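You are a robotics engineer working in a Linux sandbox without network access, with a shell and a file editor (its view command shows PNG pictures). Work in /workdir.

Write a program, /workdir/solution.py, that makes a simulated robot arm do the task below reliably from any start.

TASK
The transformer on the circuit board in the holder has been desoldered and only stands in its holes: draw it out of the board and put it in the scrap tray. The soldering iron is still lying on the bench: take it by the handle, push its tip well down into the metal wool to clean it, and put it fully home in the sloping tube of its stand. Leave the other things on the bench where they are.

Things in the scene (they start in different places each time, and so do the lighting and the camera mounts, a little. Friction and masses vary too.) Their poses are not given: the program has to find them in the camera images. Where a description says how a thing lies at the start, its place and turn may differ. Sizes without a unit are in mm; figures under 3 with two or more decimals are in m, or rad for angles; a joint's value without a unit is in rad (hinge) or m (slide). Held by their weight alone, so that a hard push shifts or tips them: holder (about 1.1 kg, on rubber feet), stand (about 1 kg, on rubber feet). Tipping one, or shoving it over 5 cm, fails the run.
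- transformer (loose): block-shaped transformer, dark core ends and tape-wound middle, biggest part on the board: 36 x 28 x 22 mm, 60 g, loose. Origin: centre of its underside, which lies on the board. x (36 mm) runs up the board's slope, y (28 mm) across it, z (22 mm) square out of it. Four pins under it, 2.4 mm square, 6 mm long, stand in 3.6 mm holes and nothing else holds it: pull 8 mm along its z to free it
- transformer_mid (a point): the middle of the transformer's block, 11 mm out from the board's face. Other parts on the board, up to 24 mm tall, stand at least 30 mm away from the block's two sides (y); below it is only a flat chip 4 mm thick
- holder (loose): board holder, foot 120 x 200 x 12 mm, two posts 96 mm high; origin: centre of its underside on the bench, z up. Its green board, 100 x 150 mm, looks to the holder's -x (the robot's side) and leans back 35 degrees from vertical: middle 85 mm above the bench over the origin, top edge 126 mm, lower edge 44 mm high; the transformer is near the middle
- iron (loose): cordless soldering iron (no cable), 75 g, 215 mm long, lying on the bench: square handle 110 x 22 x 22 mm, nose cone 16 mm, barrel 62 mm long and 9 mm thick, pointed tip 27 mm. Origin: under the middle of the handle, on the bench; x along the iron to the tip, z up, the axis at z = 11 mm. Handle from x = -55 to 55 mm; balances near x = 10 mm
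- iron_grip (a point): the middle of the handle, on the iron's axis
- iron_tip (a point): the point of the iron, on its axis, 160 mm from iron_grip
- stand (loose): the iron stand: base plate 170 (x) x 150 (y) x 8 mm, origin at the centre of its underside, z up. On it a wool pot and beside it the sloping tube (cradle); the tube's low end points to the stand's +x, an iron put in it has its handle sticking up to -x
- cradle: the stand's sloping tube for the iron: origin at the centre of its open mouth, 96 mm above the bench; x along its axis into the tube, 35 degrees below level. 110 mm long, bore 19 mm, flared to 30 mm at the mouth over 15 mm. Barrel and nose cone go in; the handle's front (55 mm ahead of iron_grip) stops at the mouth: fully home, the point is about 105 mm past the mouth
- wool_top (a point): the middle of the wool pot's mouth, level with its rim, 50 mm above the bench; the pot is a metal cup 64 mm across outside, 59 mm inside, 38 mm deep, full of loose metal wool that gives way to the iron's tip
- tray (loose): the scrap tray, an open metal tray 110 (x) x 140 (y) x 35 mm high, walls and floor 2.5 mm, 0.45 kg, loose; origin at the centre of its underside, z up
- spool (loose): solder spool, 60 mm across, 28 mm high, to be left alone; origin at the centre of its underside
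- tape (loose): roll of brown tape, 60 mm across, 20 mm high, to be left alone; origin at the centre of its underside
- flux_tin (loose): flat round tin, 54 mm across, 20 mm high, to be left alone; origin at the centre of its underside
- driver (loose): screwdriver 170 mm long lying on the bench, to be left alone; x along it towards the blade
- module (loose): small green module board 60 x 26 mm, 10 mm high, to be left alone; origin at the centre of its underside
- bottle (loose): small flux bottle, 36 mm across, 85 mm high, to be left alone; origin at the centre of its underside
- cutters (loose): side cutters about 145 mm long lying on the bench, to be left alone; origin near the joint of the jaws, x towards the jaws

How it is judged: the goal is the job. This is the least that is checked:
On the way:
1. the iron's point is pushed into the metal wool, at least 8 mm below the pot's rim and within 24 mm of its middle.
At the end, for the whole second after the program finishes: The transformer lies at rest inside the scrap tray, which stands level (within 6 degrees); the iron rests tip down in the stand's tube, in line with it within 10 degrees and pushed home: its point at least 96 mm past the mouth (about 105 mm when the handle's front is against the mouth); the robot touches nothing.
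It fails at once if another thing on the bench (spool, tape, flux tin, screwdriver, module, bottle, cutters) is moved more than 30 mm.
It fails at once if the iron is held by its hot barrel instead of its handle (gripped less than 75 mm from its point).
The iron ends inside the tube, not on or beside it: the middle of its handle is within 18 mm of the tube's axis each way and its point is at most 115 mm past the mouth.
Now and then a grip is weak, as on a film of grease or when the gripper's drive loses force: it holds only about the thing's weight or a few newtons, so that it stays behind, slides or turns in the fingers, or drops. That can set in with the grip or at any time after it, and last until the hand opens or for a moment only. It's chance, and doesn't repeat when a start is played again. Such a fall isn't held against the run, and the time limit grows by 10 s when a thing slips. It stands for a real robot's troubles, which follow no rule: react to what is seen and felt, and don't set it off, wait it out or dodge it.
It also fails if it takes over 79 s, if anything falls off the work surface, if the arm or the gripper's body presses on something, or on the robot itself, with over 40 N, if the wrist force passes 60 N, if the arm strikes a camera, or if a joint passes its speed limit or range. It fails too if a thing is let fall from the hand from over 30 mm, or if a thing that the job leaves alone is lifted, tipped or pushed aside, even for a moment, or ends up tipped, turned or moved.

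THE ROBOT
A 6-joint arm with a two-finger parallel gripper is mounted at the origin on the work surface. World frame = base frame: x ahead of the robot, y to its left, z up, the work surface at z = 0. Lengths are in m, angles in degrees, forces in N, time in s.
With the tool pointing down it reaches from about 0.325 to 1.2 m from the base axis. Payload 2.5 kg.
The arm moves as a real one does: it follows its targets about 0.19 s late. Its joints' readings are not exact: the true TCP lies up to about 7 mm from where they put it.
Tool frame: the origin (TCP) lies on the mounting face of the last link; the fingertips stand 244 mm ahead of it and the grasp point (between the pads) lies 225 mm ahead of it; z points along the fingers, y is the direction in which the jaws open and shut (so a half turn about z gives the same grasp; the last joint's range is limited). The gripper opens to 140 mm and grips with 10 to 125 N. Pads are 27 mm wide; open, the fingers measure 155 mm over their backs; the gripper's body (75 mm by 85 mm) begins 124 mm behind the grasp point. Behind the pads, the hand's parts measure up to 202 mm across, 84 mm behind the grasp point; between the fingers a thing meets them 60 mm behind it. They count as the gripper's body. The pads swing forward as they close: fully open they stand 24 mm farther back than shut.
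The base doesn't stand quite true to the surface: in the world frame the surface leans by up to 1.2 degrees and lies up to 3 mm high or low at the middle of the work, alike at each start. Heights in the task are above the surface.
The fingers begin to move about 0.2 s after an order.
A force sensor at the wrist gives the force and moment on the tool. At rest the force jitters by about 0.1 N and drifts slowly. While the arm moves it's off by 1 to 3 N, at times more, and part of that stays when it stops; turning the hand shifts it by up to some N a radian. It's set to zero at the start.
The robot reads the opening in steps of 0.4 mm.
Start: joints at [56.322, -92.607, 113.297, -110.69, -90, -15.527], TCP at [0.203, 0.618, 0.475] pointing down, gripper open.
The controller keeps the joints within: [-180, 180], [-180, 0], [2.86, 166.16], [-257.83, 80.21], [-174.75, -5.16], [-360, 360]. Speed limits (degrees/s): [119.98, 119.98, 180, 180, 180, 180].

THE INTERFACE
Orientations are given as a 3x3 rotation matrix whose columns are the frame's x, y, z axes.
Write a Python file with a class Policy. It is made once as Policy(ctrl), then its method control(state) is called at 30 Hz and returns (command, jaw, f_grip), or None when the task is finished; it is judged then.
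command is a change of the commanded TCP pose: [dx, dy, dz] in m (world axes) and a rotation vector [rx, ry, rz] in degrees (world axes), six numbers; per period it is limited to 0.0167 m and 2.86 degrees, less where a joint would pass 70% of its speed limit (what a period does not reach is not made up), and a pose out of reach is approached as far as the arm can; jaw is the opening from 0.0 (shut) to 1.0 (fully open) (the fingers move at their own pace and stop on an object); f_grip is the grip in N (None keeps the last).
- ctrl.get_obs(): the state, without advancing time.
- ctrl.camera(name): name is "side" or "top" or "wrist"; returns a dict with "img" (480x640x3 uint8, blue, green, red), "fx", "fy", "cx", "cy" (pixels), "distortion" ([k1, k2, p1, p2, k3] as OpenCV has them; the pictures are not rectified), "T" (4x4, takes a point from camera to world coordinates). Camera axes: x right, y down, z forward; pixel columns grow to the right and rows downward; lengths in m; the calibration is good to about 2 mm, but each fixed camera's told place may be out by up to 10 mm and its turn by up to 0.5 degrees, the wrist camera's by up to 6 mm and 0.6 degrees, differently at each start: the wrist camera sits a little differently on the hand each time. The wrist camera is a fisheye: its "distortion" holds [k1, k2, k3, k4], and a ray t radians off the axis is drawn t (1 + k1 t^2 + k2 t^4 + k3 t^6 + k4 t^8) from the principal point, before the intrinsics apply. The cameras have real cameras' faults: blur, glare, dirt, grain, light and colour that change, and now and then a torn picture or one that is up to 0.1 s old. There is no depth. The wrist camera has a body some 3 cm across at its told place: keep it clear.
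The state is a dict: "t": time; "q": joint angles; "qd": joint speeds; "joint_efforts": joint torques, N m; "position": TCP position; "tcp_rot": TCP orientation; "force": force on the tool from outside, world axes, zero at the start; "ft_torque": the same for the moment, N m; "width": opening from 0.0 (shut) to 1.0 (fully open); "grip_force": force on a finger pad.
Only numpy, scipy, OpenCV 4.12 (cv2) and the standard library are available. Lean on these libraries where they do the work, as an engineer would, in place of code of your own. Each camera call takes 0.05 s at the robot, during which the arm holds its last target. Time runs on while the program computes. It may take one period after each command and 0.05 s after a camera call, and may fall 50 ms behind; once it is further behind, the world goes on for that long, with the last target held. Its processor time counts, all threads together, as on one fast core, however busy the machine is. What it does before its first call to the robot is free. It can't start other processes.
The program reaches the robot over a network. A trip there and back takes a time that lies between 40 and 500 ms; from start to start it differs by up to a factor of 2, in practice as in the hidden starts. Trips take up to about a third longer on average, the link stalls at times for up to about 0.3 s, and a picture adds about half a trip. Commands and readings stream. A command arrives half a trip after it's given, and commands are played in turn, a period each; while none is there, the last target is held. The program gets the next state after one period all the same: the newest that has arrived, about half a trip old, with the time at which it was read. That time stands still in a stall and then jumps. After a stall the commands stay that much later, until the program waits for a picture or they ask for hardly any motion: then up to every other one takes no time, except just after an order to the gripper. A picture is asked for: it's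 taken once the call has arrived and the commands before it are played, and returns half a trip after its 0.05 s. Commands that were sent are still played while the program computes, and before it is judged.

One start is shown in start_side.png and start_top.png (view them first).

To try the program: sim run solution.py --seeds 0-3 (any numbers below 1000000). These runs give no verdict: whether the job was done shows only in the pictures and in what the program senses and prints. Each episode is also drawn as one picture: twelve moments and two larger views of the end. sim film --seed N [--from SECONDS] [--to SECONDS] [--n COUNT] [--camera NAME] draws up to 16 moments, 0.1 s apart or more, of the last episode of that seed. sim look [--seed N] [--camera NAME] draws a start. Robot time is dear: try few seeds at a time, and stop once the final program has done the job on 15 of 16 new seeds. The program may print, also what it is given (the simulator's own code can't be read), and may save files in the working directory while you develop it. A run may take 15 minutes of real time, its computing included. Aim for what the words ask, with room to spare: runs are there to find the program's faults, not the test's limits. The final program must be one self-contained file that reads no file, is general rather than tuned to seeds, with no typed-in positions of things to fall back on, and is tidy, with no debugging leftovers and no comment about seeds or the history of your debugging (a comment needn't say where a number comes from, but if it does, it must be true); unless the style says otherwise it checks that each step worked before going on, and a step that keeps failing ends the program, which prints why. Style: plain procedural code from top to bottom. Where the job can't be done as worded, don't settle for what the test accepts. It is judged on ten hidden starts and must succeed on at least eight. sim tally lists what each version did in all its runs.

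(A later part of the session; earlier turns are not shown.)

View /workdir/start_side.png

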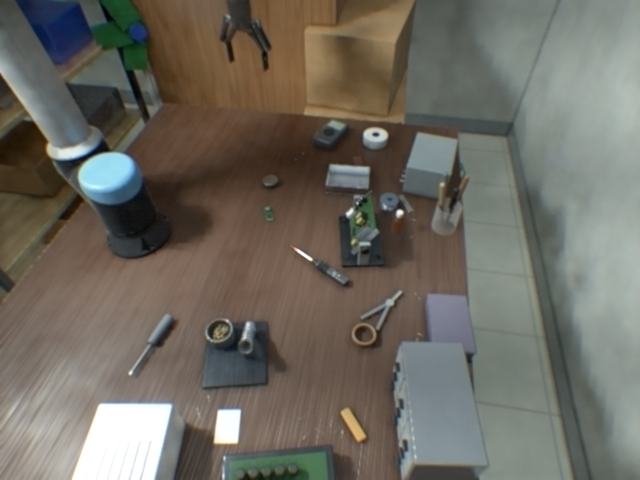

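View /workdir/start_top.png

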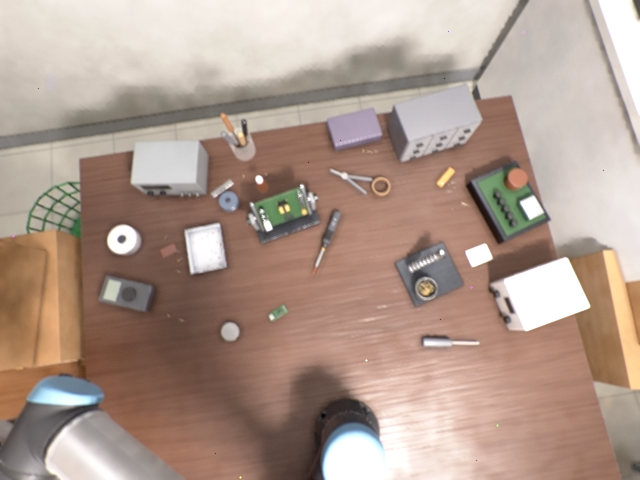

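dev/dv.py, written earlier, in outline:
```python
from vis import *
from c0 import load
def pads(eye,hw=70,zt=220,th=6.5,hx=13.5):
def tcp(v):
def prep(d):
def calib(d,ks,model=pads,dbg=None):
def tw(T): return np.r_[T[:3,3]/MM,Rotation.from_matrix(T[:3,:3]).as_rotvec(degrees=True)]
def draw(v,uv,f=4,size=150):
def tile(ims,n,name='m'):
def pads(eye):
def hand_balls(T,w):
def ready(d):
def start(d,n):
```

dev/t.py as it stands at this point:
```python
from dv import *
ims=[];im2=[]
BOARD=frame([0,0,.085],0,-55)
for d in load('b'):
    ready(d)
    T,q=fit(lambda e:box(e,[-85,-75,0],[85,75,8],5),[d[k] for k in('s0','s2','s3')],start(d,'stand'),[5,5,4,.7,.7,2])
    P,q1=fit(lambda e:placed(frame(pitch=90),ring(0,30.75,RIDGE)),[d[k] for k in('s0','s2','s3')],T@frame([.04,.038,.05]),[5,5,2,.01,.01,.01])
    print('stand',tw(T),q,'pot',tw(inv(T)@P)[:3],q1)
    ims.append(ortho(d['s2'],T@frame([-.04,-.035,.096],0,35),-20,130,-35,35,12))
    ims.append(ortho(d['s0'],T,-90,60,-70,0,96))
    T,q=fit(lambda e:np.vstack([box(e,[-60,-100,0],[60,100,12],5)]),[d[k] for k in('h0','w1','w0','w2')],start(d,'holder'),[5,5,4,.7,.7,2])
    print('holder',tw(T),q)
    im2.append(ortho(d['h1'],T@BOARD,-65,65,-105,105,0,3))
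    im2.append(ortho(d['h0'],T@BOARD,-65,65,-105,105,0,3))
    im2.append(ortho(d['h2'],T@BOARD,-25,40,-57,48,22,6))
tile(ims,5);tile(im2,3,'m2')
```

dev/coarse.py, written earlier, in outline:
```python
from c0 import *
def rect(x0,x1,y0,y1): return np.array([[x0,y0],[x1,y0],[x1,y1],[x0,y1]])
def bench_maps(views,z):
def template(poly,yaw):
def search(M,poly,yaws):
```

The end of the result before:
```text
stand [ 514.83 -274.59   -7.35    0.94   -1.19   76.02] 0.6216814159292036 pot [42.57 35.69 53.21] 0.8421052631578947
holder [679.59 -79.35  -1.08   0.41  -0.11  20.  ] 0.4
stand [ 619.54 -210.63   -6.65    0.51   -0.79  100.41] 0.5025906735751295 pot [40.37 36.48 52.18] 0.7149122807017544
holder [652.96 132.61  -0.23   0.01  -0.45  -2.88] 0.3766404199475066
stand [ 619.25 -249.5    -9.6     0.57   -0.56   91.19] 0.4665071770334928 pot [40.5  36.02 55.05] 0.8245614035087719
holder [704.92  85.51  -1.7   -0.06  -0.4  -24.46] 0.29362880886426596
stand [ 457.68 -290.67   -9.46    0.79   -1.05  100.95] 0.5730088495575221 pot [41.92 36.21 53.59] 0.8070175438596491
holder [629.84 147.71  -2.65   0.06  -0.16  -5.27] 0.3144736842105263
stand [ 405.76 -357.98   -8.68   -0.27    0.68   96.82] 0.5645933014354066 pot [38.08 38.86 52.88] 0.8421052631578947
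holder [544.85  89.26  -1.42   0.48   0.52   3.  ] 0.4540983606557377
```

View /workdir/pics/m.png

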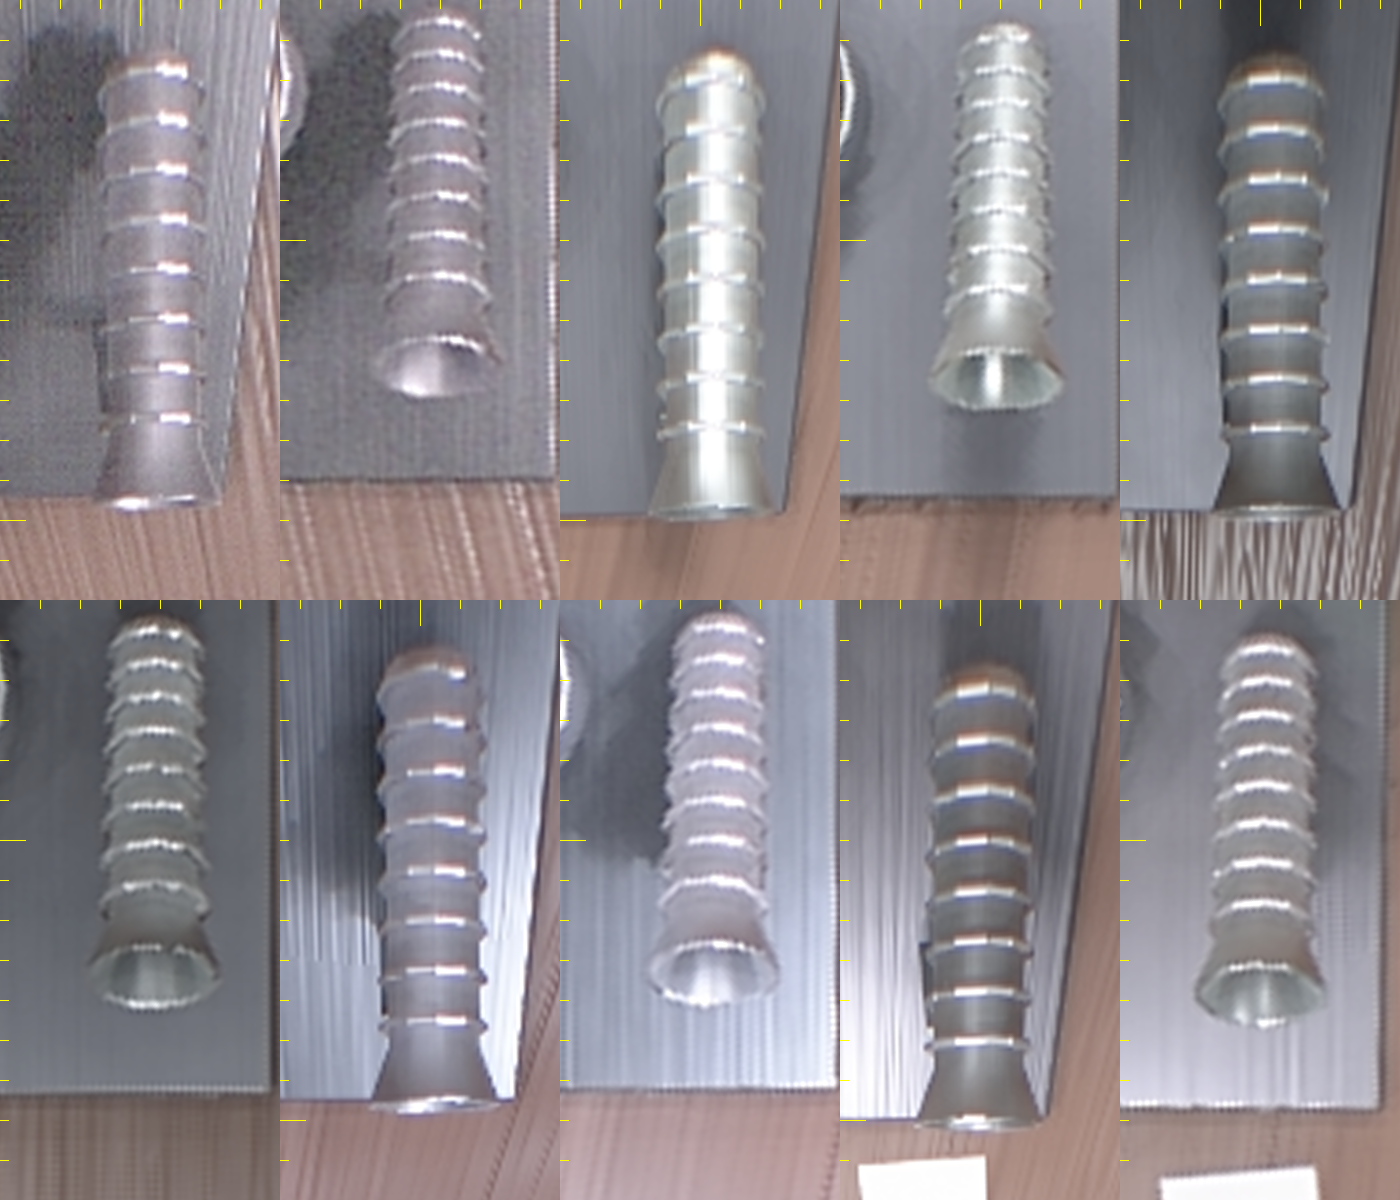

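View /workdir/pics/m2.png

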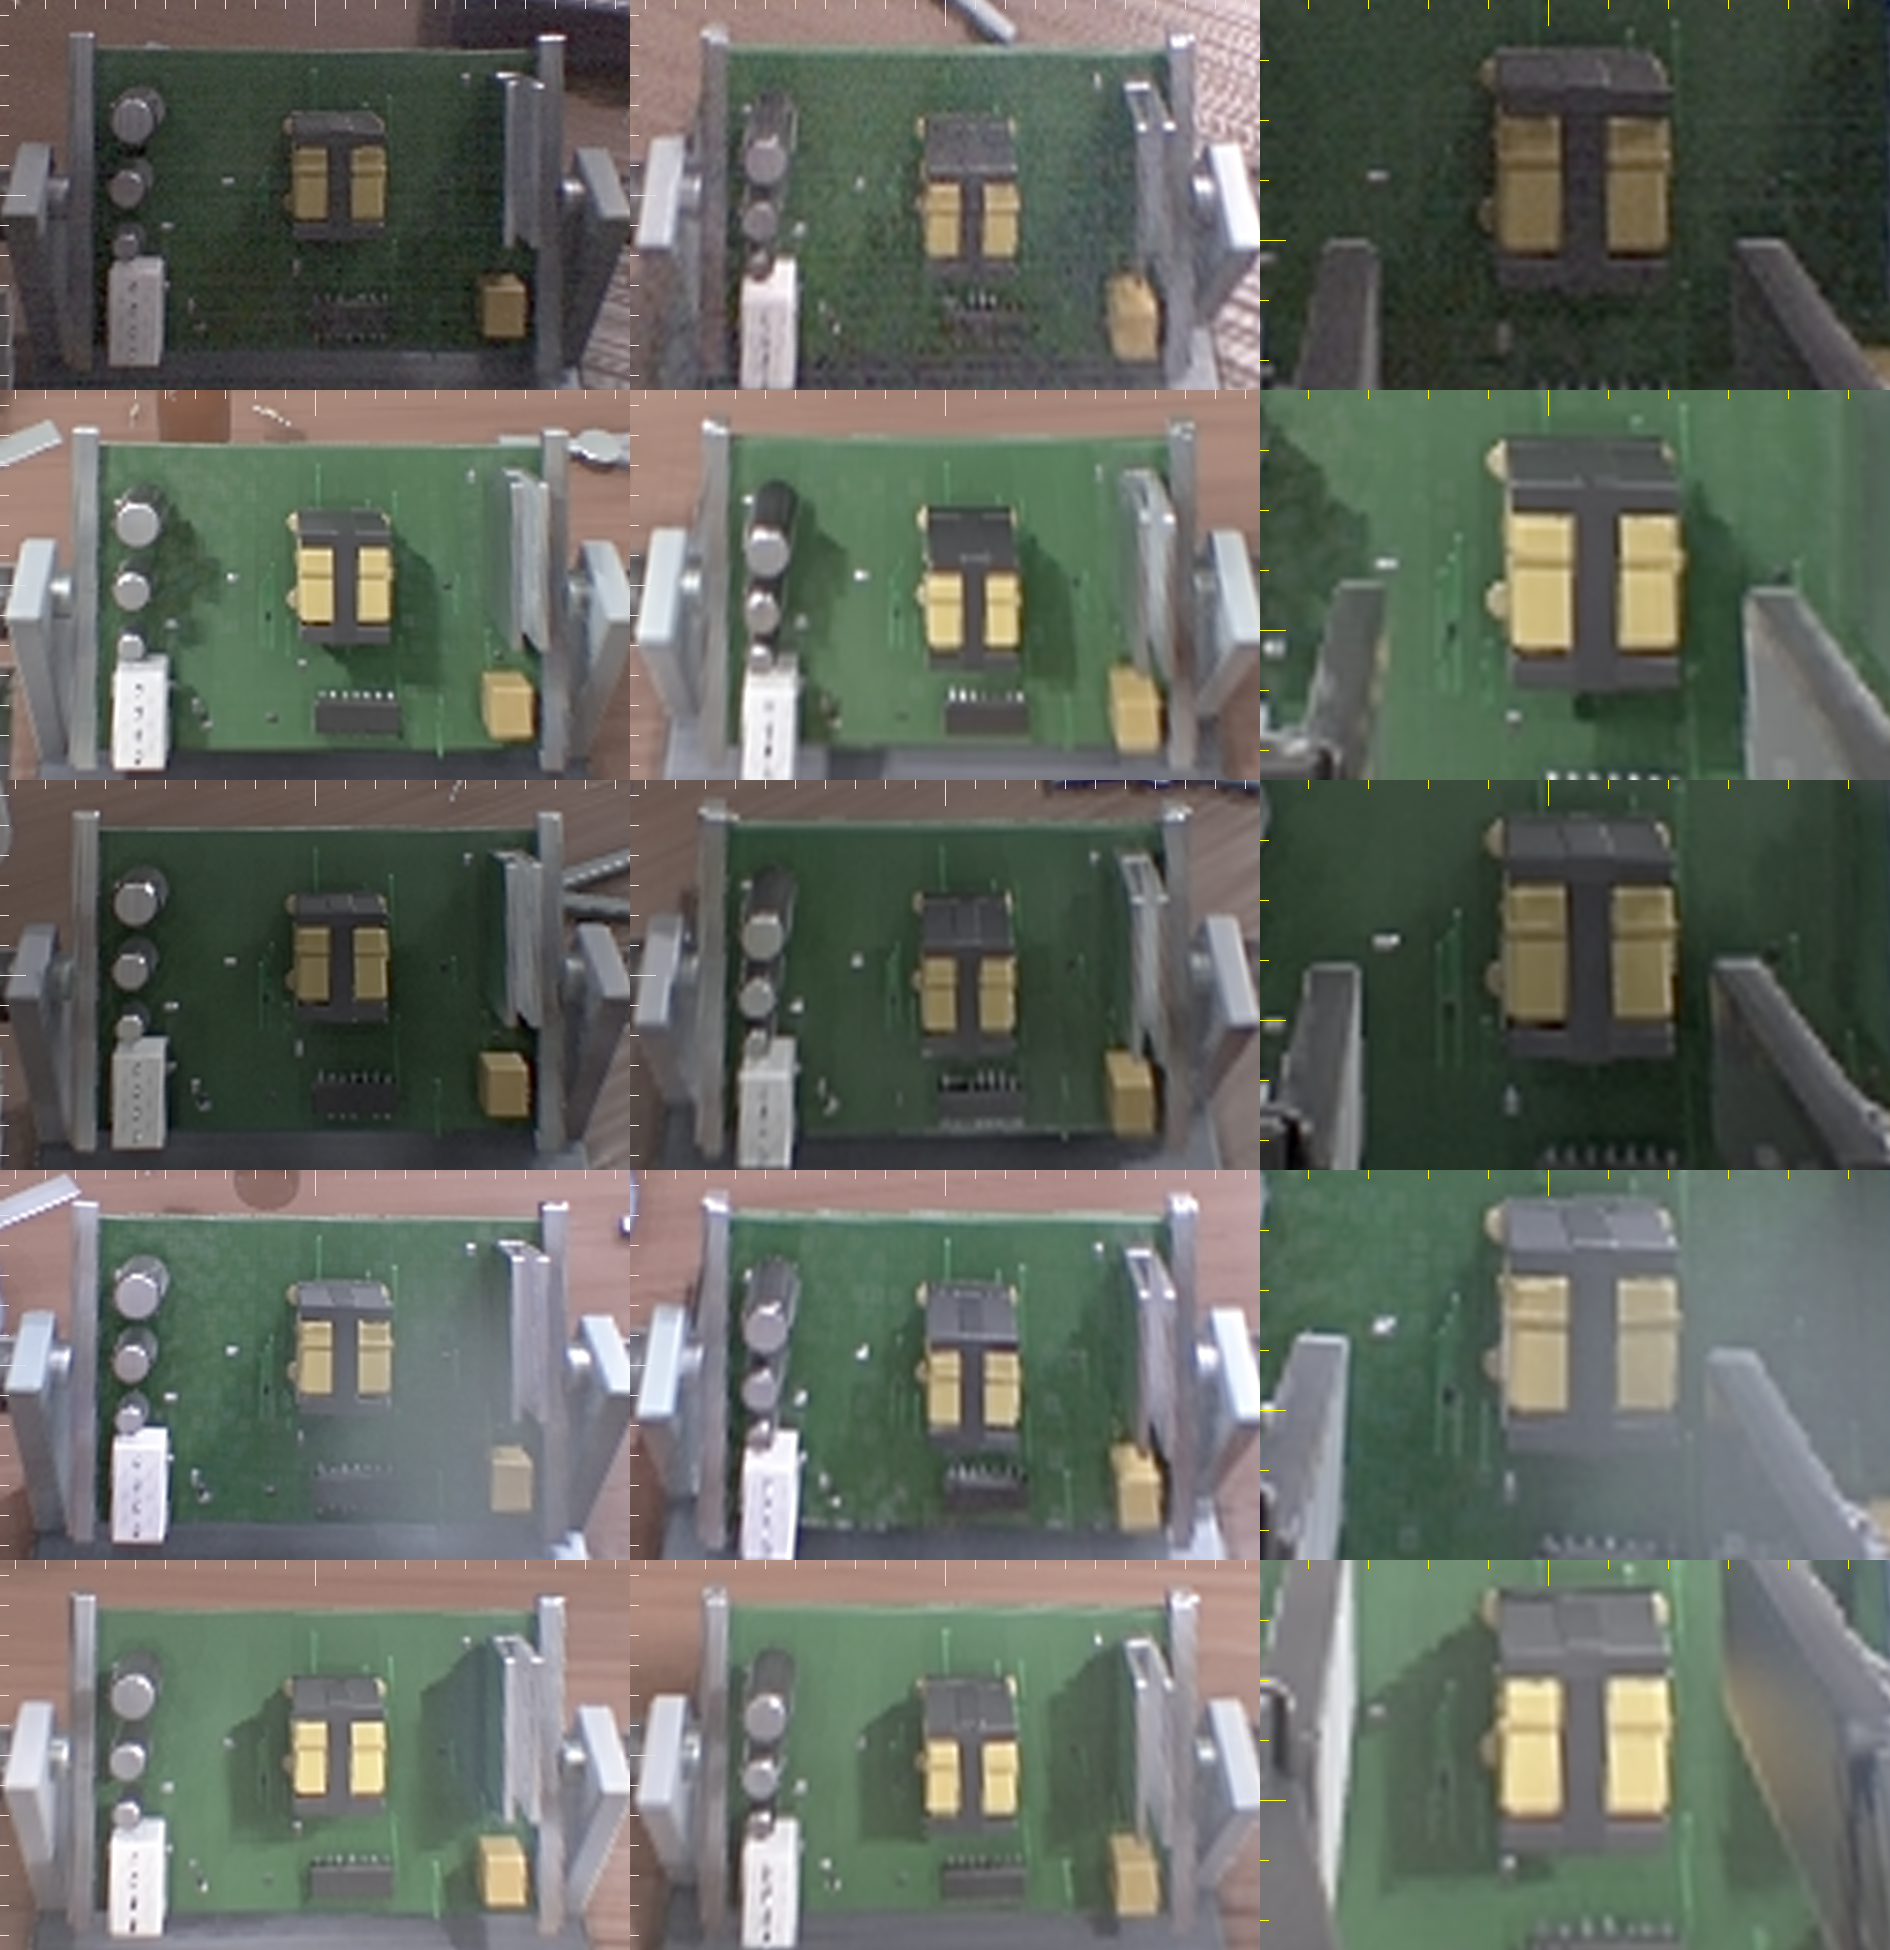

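```bash
cd /workdir/dev; cat > mfit.py <<'E'
from dv import *
def peaks(R,reach):
    rows=np.arange(len(R));kk=1+R[:,1:-1].argmax(1);a,b,c=R[rows,kk-1],R[rows,kk],R[rows,kk+1]
    return (kk+np.clip(.5*(a-c)/np.minimum(a-2*b+c,-1e-6),-1,1))/2-reach,b*(b>=np.maximum(a,c))
def tune(mk,p,groups,spread,its=4,sig=3):
    """groups: list of [views,T]; Gauss-Newton on shape parameters with poses eliminated"""
    names=list(p);sp=np.r_[np.array(spread[:3])*MM,np.radians(spread[3:])]
    for it in range(its):
        H=np.eye(len(p))/sig**2;g=np.zeros(len(p));qs=[]
        for G in groups:
            vs,T0=G[0],G[1];T,q=fit(lambda e:mk(e,p),vs,T0,spread);G[2:]=[T,q];qs.append(q)
            A=[];O=[];W=[]
            for v in vs:
                eye=apply(inv(T),v['T'][:3,3])/MM;E=mk(eye,p)
                R,J,uv,n=responses(v,T,lambda e:E,2);off,w=peaks(R,2)
                u0=project(v,apply(T,E[:,:3]*MM));idx=np.linalg.norm(uv[:,None]-u0,axis=2).argmin(1)
                Jp=[]
                for k in names:
                    E2=mk(eye,{**p,k:p[k]+1e-4})
                    Jp.append(((project(v,apply(T,E2[idx,:3]*MM))-uv)*n).sum(1)/1e-4 if len(E2)==len(E) else np.zeros(len(uv)))
                A.append(np.c_[J*sp,np.array(Jp).T]);O.append(off);W.append(w/(1+(off/.8)**2))
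            A,O,W=np.vstack(A),np.concatenate(O),np.concatenate(W)
            h=A.T*W@A;h[:6,:6]+=np.eye(6);b=A.T@(W*O);x=tw(inv(T0)@T)/spread;b[:6]-=x
            K=h[6:,:6]@inv(h[:6,:6]);H+=h[6:,6:]-K@h[:6,6:];g+=b[6:]-K@b[:6]
        dp=np.linalg.solve(H,g)*1.3
        p={k:p[k]+float(x) for k,x in zip(names,dp)};print({k:round(x,1) for k,x in p.items()},round(np.mean(qs),3))
    return p
def show(mk,p,groups,name='m',n=4,size=160,f=3):
    ims=[]
    for vs,_,T,q in groups:
        for v in vs: ims.append(draw(v,responses(v,T,lambda e:mk(e,p),2)[2],f,size))
    tile(ims,n,name)
E
cat > t.py <<'E'
from mfit import *
def stand(eye,p):
    a,b=p['a'],p['b'];C=[[-a,-b,8],[a,-b,8],[a,b,8],[-a,b,8]]
    E=[line(C[i],C[i-1],gap=5) for i in range(4)]
    cr=frame([p['mx'],p['my'],96],0,35);e=apply(inv(cr),eye)
    plate=unhidden(np.vstack(E),eye,[[p['px'],p['py'],35,37]]+[[*apply(cr,[x,0,0]),17] for x in range(0,110,12)])
    tube=[ring(p['r0']+p['dr']*i,p['rr'],RIDGE,e) for i in range(8)]+[ring(0,p['rm'],RIDGE),flanks(e,1,p['f0'],15,p['f1']),flanks(e,20,p['rt'],105,p['rt'])]
    return np.vstack([plate,placed(frame([p['px'],p['py'],50],0,90),ring(0,p['pr'],RIDGE)),placed(cr,np.vstack(tube))])
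p=dict(a=85,b=75,mx=-40,my=-37,px=40,py=37,pr=30.7,r0=20,dr=12.3,rr=12.5,rm=15.7,f0=16,f1=11.5,rt=11.5)
D=load('b');G=[]
for d in D:
    ready(d);G+=[[[d[k] for k in('s0','s2')],start(d,'stand')],[[d[k] for k in('s3',)],start(d,'stand')],[[d[k] for k in('s1',)],start(d,'stand')]]
p=tune(stand,p,G,[5,5,5,.7,.7,2],7)
for g in G: print(tw(g[2]),g[3])
show(stand,p,G[:9],f=3)
E
python3 t.py
```

View /workdir/pics/m.png

```text
{'a': 84.2, 'b': 74.1, 'mx': -37.3, 'my': -37.4, 'px': 39.7, 'py': 36.4, 'pr': 30.7, 'r0': 19.5, 'dr': 12.1, 'rr': 12.9, 'rm': 15.2, 'f0': 16.2, 'f1': 11.8, 'rt': 11.8} 0.534
{'a': 83.7, 'b': 73.6, 'mx': -35.9, 'my': -37.7, 'px': 39.8, 'py': 36.5, 'pr': 30.7, 'r0': 19.2, 'dr': 12.1, 'rr': 13.1, 'rm': 14.7, 'f0': 16.3, 'f1': 11.8, 'rt': 12.0} 0.649
{'a': 83.6, 'b': 73.4, 'mx': -35.7, 'my': -37.6, 'px': 39.8, 'py': 36.8, 'pr': 30.7, 'r0': 19.2, 'dr': 12.1, 'rr': 13.1, 'rm': 14.5, 'f0': 16.3, 'f1': 11.8, 'rt': 12.1} 0.694
{'a': 83.6, 'b': 73.3, 'mx': -35.7, 'my': -37.5, 'px': 39.7, 'py': 37.0, 'pr': 30.7, 'r0': 19.1, 'dr': 12.1, 'rr': 13.1, 'rm': 14.3, 'f0': 16.3, 'f1': 11.8, 'rt': 12.1} 0.703
{'a': 83.6, 'b': 73.3, 'mx': -35.7, 'my': -37.5, 'px': 39.7, 'py': 37.0, 'pr': 30.7, 'r0': 19.1, 'dr': 12.1, 'rr': 13.1, 'rm': 14.3, 'f0': 16.3, 'f1': 11.8, 'rt': 12.1} 0.708
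{'a': 83.6, 'b': 73.2, 'mx': -35.7, 'my': -37.5, 'px': 39.7, 'py': 37.0, 'pr': 30.7, 'r0': 19.1, 'dr': 12.1, 'rr': 13.1, 'rm': 14.3, 'f0': 16.2, 'f1': 11.8, 'rt': 12.1} 0.713
{'a': 83.6, 'b': 73.3, 'mx': -35.7, 'my': -37.5, 'px': 39.7, 'py': 37.0, 'pr': 30.7, 'r0': 19.1, 'dr': 12.1, 'rr': 13.1, 'rm': 14.3, 'f0': 16.2, 'f1': 11.8, 'rt': 12.1} 0.71
[ 516.39 -273.29   -3.68   -0.      0.24   76.08] 0.7191601049868767
[ 515.63 -273.34   -4.78    1.15   -0.25   75.76] 0.7254901960784313
[ 517.   -272.04   -4.14    0.55   -0.08   76.27] 0.6666666666666666
[ 620.38 -209.61   -3.76    0.27   -0.59  100.63] 0.7165354330708661
[ 619.49 -209.63   -4.22    0.95   -0.52  100.56] 0.6210826210826211
[ 619.87 -209.75   -3.88   -0.07   -0.08  100.52] 0.6425531914893617
[ 619.8  -248.7    -4.92    0.47    0.11   91.33] 0.7679045092838196
[ 620.59 -249.9    -5.29    0.18   -0.3    91.57] 0.771978021978022
[ 620.57 -248.82   -5.38   -0.03    0.44   91.28] 0.7286821705426356
[ 457.75 -289.18   -6.38    0.08    0.    100.98] 0.679419525065963
[ 458.54 -289.31   -5.01   -0.16   -0.4   101.29] 0.7692307692307693
[ 458.26 -288.17   -5.06   -0.02    0.06  101.02] 0.6789667896678967
[ 404.11 -359.11   -6.47    0.35   -0.32   96.64] 0.6947368421052632
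[ 404.63 -358.22   -4.46    0.15   -0.62   96.83] 0.7050561797752809
[ 404.51 -358.28   -5.1     0.07   -0.42   96.92] 0.7622641509433963
```

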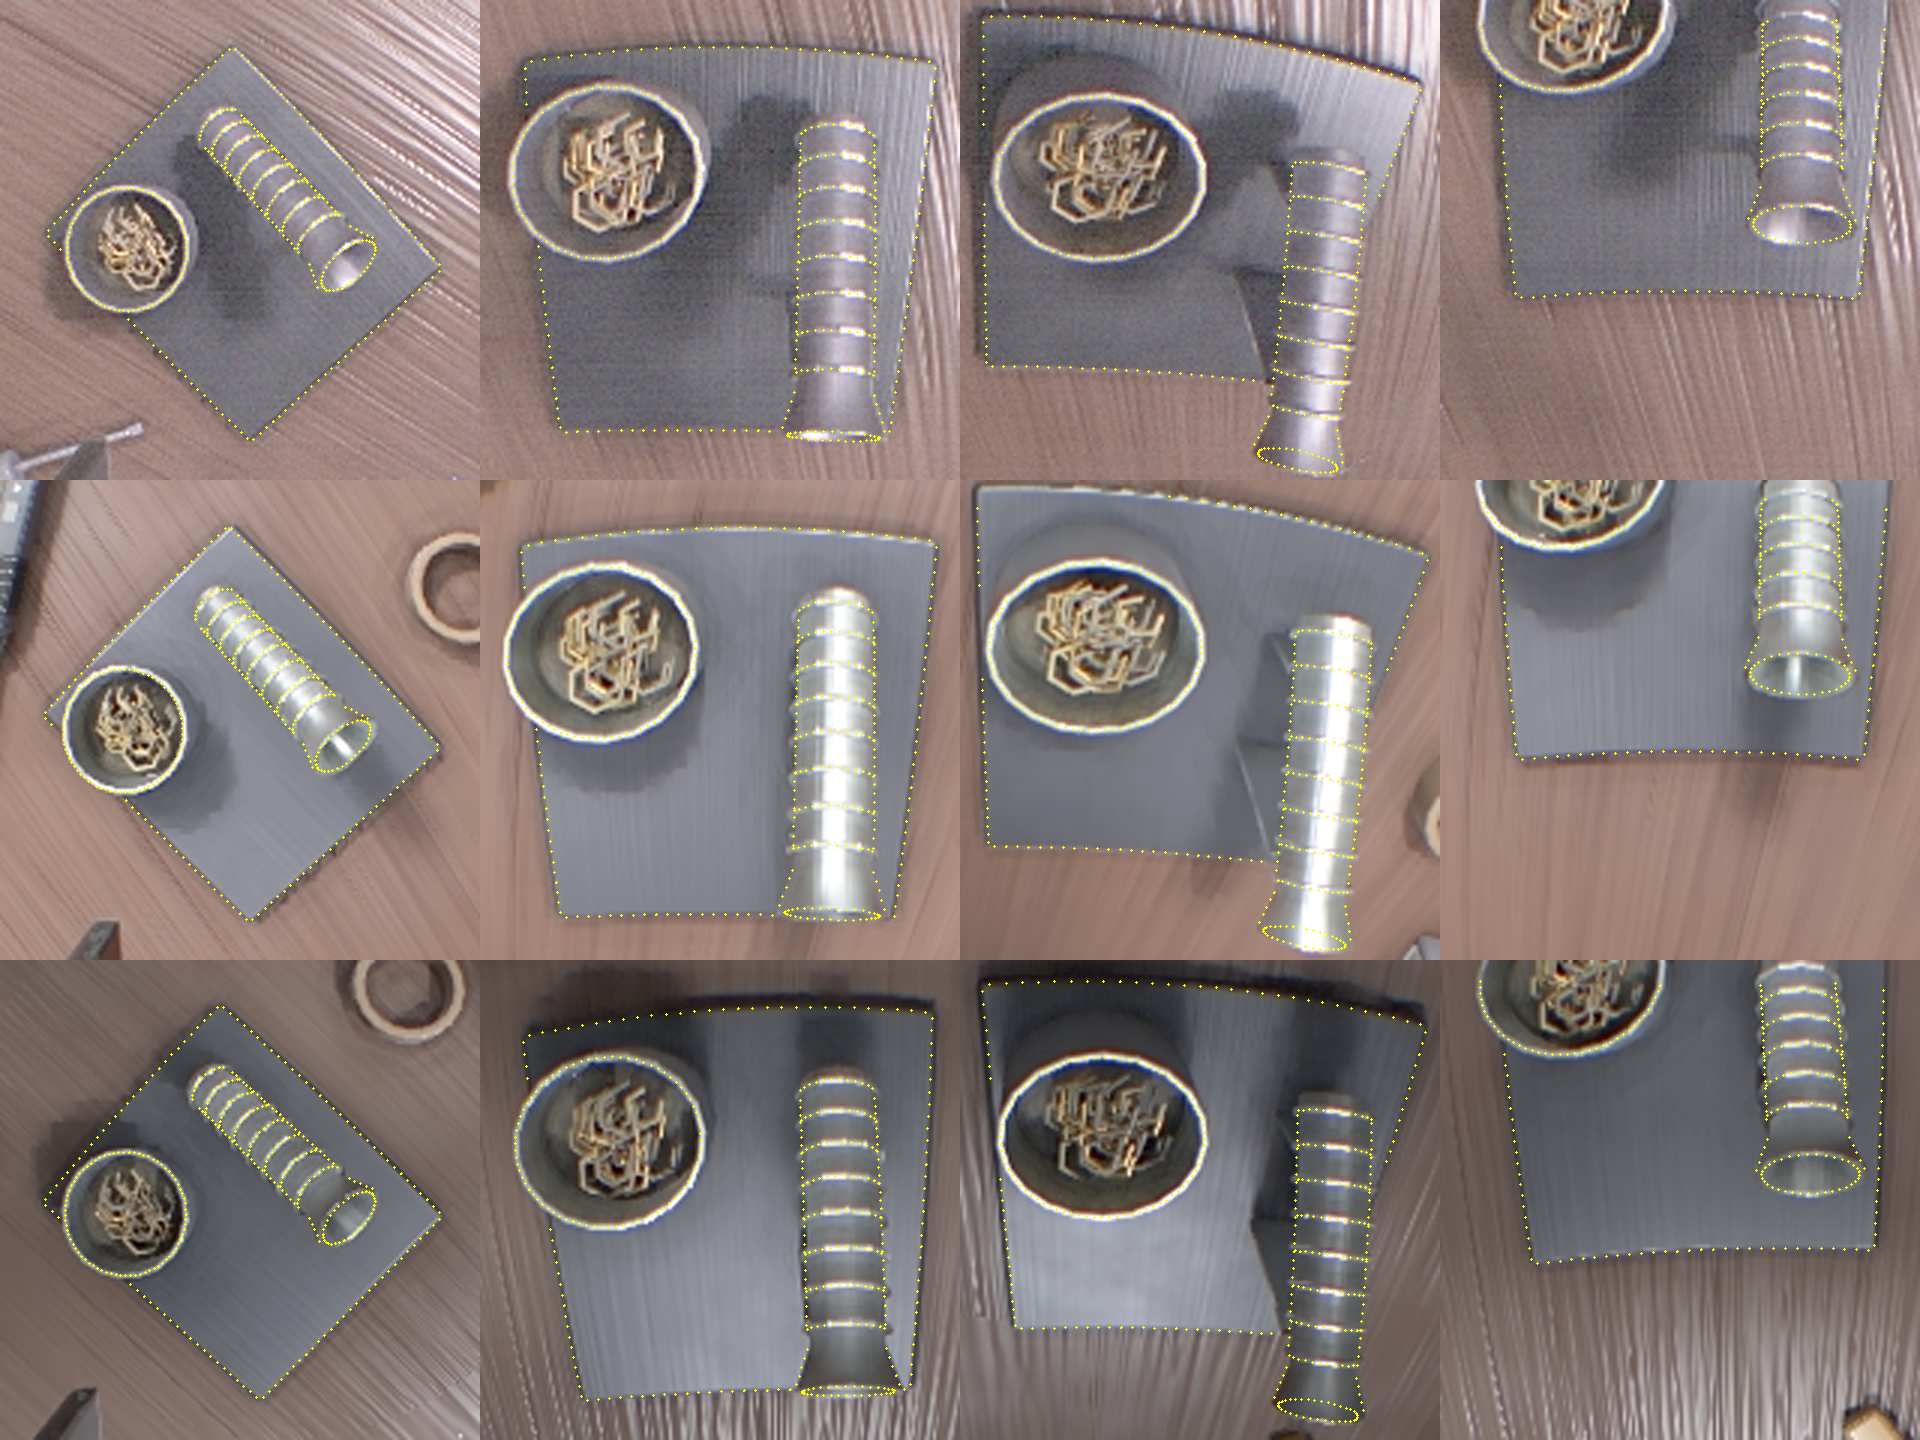

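```bash
cd /workdir/dev; cat > t.py <<'E'
from mfit import *
from coarse import coarse
def poly(C,kind=STEP,gap=3,closed=True): return np.vstack([line(C[i-1],C[i],kind,gap) for i in range(0 if closed else 1,len(C))])
def block(eye,p):
    E=[poly([[p['x0'],s*p['yi'],p['zy']],[p['x1'],s*p['yi'],p['zy']],[p['x1'],s*p['yo'],p['zy']],[p['x0'],s*p['yo'],p['zy']]],gap=1.71) for s in(-1,1)]
    E+=[line([-p['l'],-13,22],[-p['l'],13,22],gap=2),line([p['l'],-11,p['zb']],[p['l'],11,p['zb']],gap=2)]+[line([18,s*p['w'],5],[18,s*p['w'],21],gap=2) for s in(-1,1)]
    return np.vstack(E)
def holder(eye,p):
    B=frame([0,0,85],0,-55)@frame([0,0,p['bz']]);e=apply(inv(B),eye)
    a,b=p['a'],p['b']
    foot=poly([[-a+35,b,12],[-a,b,12],[-a,-b,12],[-a+35,-b,12]],gap=4.83,closed=False)
    foot=np.vstack([foot,line([-60,-98,p['fz']],[-60,98,p['fz']],gap=5)])
    E=[line([p['top'],-70,0],[p['top'],70,0],gap=4),line([p['bot'],-45,0],[p['bot'],68,0],gap=4)]
    for s in(-1,1): E+=[line([-20 if s>0 else -48,s*p['ri'],p['rz']],[52,s*p['ri'],p['rz']],gap=4),line([15,s*p['ro'],p['rz']],[52,s*p['ro'],p['rz']],gap=4)]
    t=frame([p['tx'],p['ty'],0]);E.append(placed(t,block(e,p)))
    return np.vstack([foot,placed(B,np.vstack(E))])
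p=dict(a=58.5,b=98.5,fz=1,bz=0,top=50,bot=-52,ri=73.5,ro=81,rz=4,tx=8,ty=-7,x0=-10.5,x1=12,yi=4,yo=13.8,zy=21,l=18,zb=1,w=14)
D=load('b');G=[]
for d in D:
    ready(d);G+=[[[d[k] for k in('h0','h1','h2','h3','w1')],start(d,'holder')]]
p=tune(holder,p,G,[5,5,5,.7,.7,2],7,1.5)
for g in G: print(tw(g[2]),g[3])
show(holder,p,G[:3],n=5,size=130,f=3)
def iron(eye,p):
    e=eye-[0,0,11];h=p['h']
    E=[]
    for s in(-1,1):
        z=11-p['c'] if s*eye[1]<11 else -11+p['c']
        E.append(line([-52,s*h,z],[48,s*h,z]))
    E.append(line([p['back'],-8,11],[p['back'],8,11],gap=1.5))
    E+=[flanks(e,57,p['c0'],69,p['c1']),flanks(e,78,p['rb'],130,p['rb']),flanks(e,136,p['t0'],156,p['t1'])]
    E+=[line([p[k],-3.5,5],[p[k],3.5,5],gap=1) for k in('g0','g1','tp')]
    E+=[line([p['s0'],-8,11],[p['s0'],8,11],gap=2)]
    return placed(frame([0,0,11]),np.vstack(E))
p=dict(h=11,c=1,back=-54,c0=8.5,c1=6,rb=4.5,t0=3.3,t1=1,g0=70,g1=76,tp=133,s0=10)
G=[[[d[k] for k in('i0','i1','w1')],start(d,'iron')] for d in D]
p=tune(iron,p,G,[6,5,5,.5,.5,2],7,1.5)
for g in G: print(tw(g[2]),g[3])
ims=[ortho(g[0][1],g[2],-65,170,-20,20,z,5) for g in G for z in (22,14)]
tile(ims,10,'m2')
def tray(eye,p):
    a,b=p['a'],p['b'];C=[[-a,-b,35],[a,-b,35],[a,b,35],[-a,b,35]]
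    return poly(C,gap=4.11)
G=[]
for d in D:
    T=start(d,'tray');G.append([[d[k] for k in('w0','w1','w2')],T])
p=tune(tray,dict(a=55,b=70),G,[5,5,5,.5,.5,2],3,1.5)
for g in G: print(tw(g[2]),g[3])
E
python3 t.py
```

View /workdir/pics/m.png

View /workdir/pics/m2.png

```text
{'a': 60.5, 'b': 98.4, 'fz': 4.1, 'bz': -0.4, 'top': 49.3, 'bot': -53.1, 'ri': 72.9, 'ro': 81.0, 'rz': 4.3, 'tx': 8.5, 'ty': -6.0, 'x0': -10.4, 'x1': 11.6, 'yi': 3.8, 'yo': 14.4, 'zy': 22.0, 'l': 17.9, 'zb': 0.6, 'w': 14.5} 0.478
{'a': 60.5, 'b': 98.3, 'fz': 7.8, 'bz': -1.2, 'top': 48.0, 'bot': -53.9, 'ri': 72.8, 'ro': 81.0, 'rz': 5.0, 'tx': 8.2, 'ty': -5.9, 'x0': -10.6, 'x1': 11.3, 'yi': 3.8, 'yo': 14.5, 'zy': 22.4, 'l': 18.0, 'zb': 1.4, 'w': 14.7} 0.591
{'a': 60.2, 'b': 98.4, 'fz': 10.5, 'bz': -1.9, 'top': 46.8, 'bot': -54.2, 'ri': 72.8, 'ro': 81.1, 'rz': 6.2, 'tx': 8.2, 'ty': -5.9, 'x0': -10.4, 'x1': 11.5, 'yi': 3.8, 'yo': 14.5, 'zy': 23.6, 'l': 18.4, 'zb': 2.8, 'w': 14.9} 0.593
{'a': 60.0, 'b': 98.4, 'fz': 12.2, 'bz': -2.5, 'top': 46.5, 'bot': -54.3, 'ri': 72.8, 'ro': 81.1, 'rz': 6.3, 'tx': 8.3, 'ty': -5.9, 'x0': -10.3, 'x1': 11.6, 'yi': 3.8, 'yo': 14.5, 'zy': 23.8, 'l': 18.4, 'zb': 3.0, 'w': 15.1} 0.608
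{'a': 59.9, 'b': 98.4, 'fz': 13.0, 'bz': -2.7, 'top': 46.5, 'bot': -54.3, 'ri': 72.8, 'ro': 81.0, 'rz': 6.3, 'tx': 8.3, 'ty': -5.8, 'x0': -10.3, 'x1': 11.6, 'yi': 3.8, 'yo': 14.5, 'zy': 23.8, 'l': 18.4, 'zb': 2.8, 'w': 15.2} 0.613
{'a': 59.8, 'b': 98.4, 'fz': 13.4, 'bz': -2.8, 'top': 46.6, 'bot': -54.3, 'ri': 72.8, 'ro': 81.0, 'rz': 6.3, 'tx': 8.3, 'ty': -5.8, 'x0': -10.2, 'x1': 11.7, 'yi': 3.8, 'yo': 14.5, 'zy': 23.8, 'l': 18.3, 'zb': 2.6, 'w': 15.4} 0.625
{'a': 59.8, 'b': 98.4, 'fz': 13.7, 'bz': -2.9, 'top': 46.6, 'bot': -54.3, 'ri': 72.8, 'ro': 81.0, 'rz': 6.3, 'tx': 8.3, 'ty': -5.8, 'x0': -10.1, 'x1': 11.8, 'yi': 3.8, 'yo': 14.5, 'zy': 23.8, 'l': 18.3, 'zb': 2.4, 'w': 15.6} 0.613
[678.73 -79.53   1.64   0.66  -0.35  20.23] 0.6361130254996554
[651.59 132.48   0.44   0.69  -0.37  -2.76] 0.5707384403036577
[703.73  86.23  -0.61   0.67   0.8  -24.28] 0.6059556786703602
[627.5  147.58  -0.32   0.67   1.11  -5.01] 0.5925155925155925
[544.89  88.52  -0.34   0.51   0.48   2.84] 0.6610558530986993
{'h': 10.6, 'c': 1.4, 'back': -53.8, 'c0': 9.5, 'c1': 6.4, 'rb': 3.9, 't0': 2.4, 't1': 0.9, 'g0': 69.9, 'g1': 76.2, 'tp': 131.9, 's0': 11.0} 0.53
{'h': 10.5, 'c': 2.0, 'back': -53.7, 'c0': 9.6, 'c1': 7.0, 'rb': 3.7, 't0': 2.0, 't1': 0.6, 'g0': 69.9, 'g1': 76.2, 'tp': 131.9, 's0': 11.1} 0.603
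{'h': 10.5, 'c': 2.7, 'back': -53.6, 'c0': 9.6, 'c1': 7.2, 'rb': 3.6, 't0': 1.9, 't1': 0.4, 'g0': 70.0, 'g1': 76.3, 'tp': 131.9, 's0': 11.2} 0.606
{'h': 10.5, 'c': 3.1, 'back': -53.5, 'c0': 9.6, 'c1': 7.2, 'rb': 3.6, 't0': 1.9, 't1': 0.1, 'g0': 70.1, 'g1': 76.4, 'tp': 132.0, 's0': 11.2} 0.601
{'h': 10.5, 'c': 3.2, 'back': -53.4, 'c0': 9.6, 'c1': 7.2, 'rb': 3.6, 't0': 1.7, 't1': -0.1, 'g0': 70.1, 'g1': 76.4, 'tp': 132.1, 's0': 11.3} 0.6
{'h': 10.5, 'c': 3.3, 'back': -53.3, 'c0': 9.6, 'c1': 7.2, 'rb': 3.6, 't0': 1.5, 't1': -0.2, 'g0': 70.2, 'g1': 76.5, 'tp': 132.1, 's0': 11.4} 0.607
{'h': 10.5, 'c': 3.4, 'back': -53.3, 'c0': 9.6, 'c1': 7.3, 'rb': 3.5, 't0': 1.3, 't1': -0.3, 'g0': 70.3, 'g1': 76.5, 'tp': 132.2, 's0': 11.4} 0.593
[523.09 154.84   1.4    0.01  -0.05 -31.14] 0.5973451327433629
[ 574.87  -47.69    0.01   -0.15   -0.03 -137.13] 0.5087336244541485
[543.6  -66.54  -1.74  -0.05  -0.05  79.61] 0.5666666666666667
[501.38  69.91   0.98   0.01  -0.03  81.26] 0.6153846153846154
[404.56 104.64  -0.35   0.07   0.   -78.08] 0.6746203904555315
{'a': 54.8, 'b': 69.9} 0.674
{'a': 54.8, 'b': 69.9} 0.714
{'a': 54.8, 'b': 69.9} 0.714
[628.05 245.67   3.35   0.6   -0.64 100.29] 0.5519125683060109
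[490.25 342.45   4.82   1.07  -0.87 121.85] 0.8879781420765027
[432.73 213.36   3.82   1.22  -0.02  22.11] 0.7814207650273224
[568.61 414.04   2.13   1.01   0.14  21.55] 0.5382513661202186
[468.69 348.51   3.86   0.41   0.03  54.6 ] 0.8087431693989071
```

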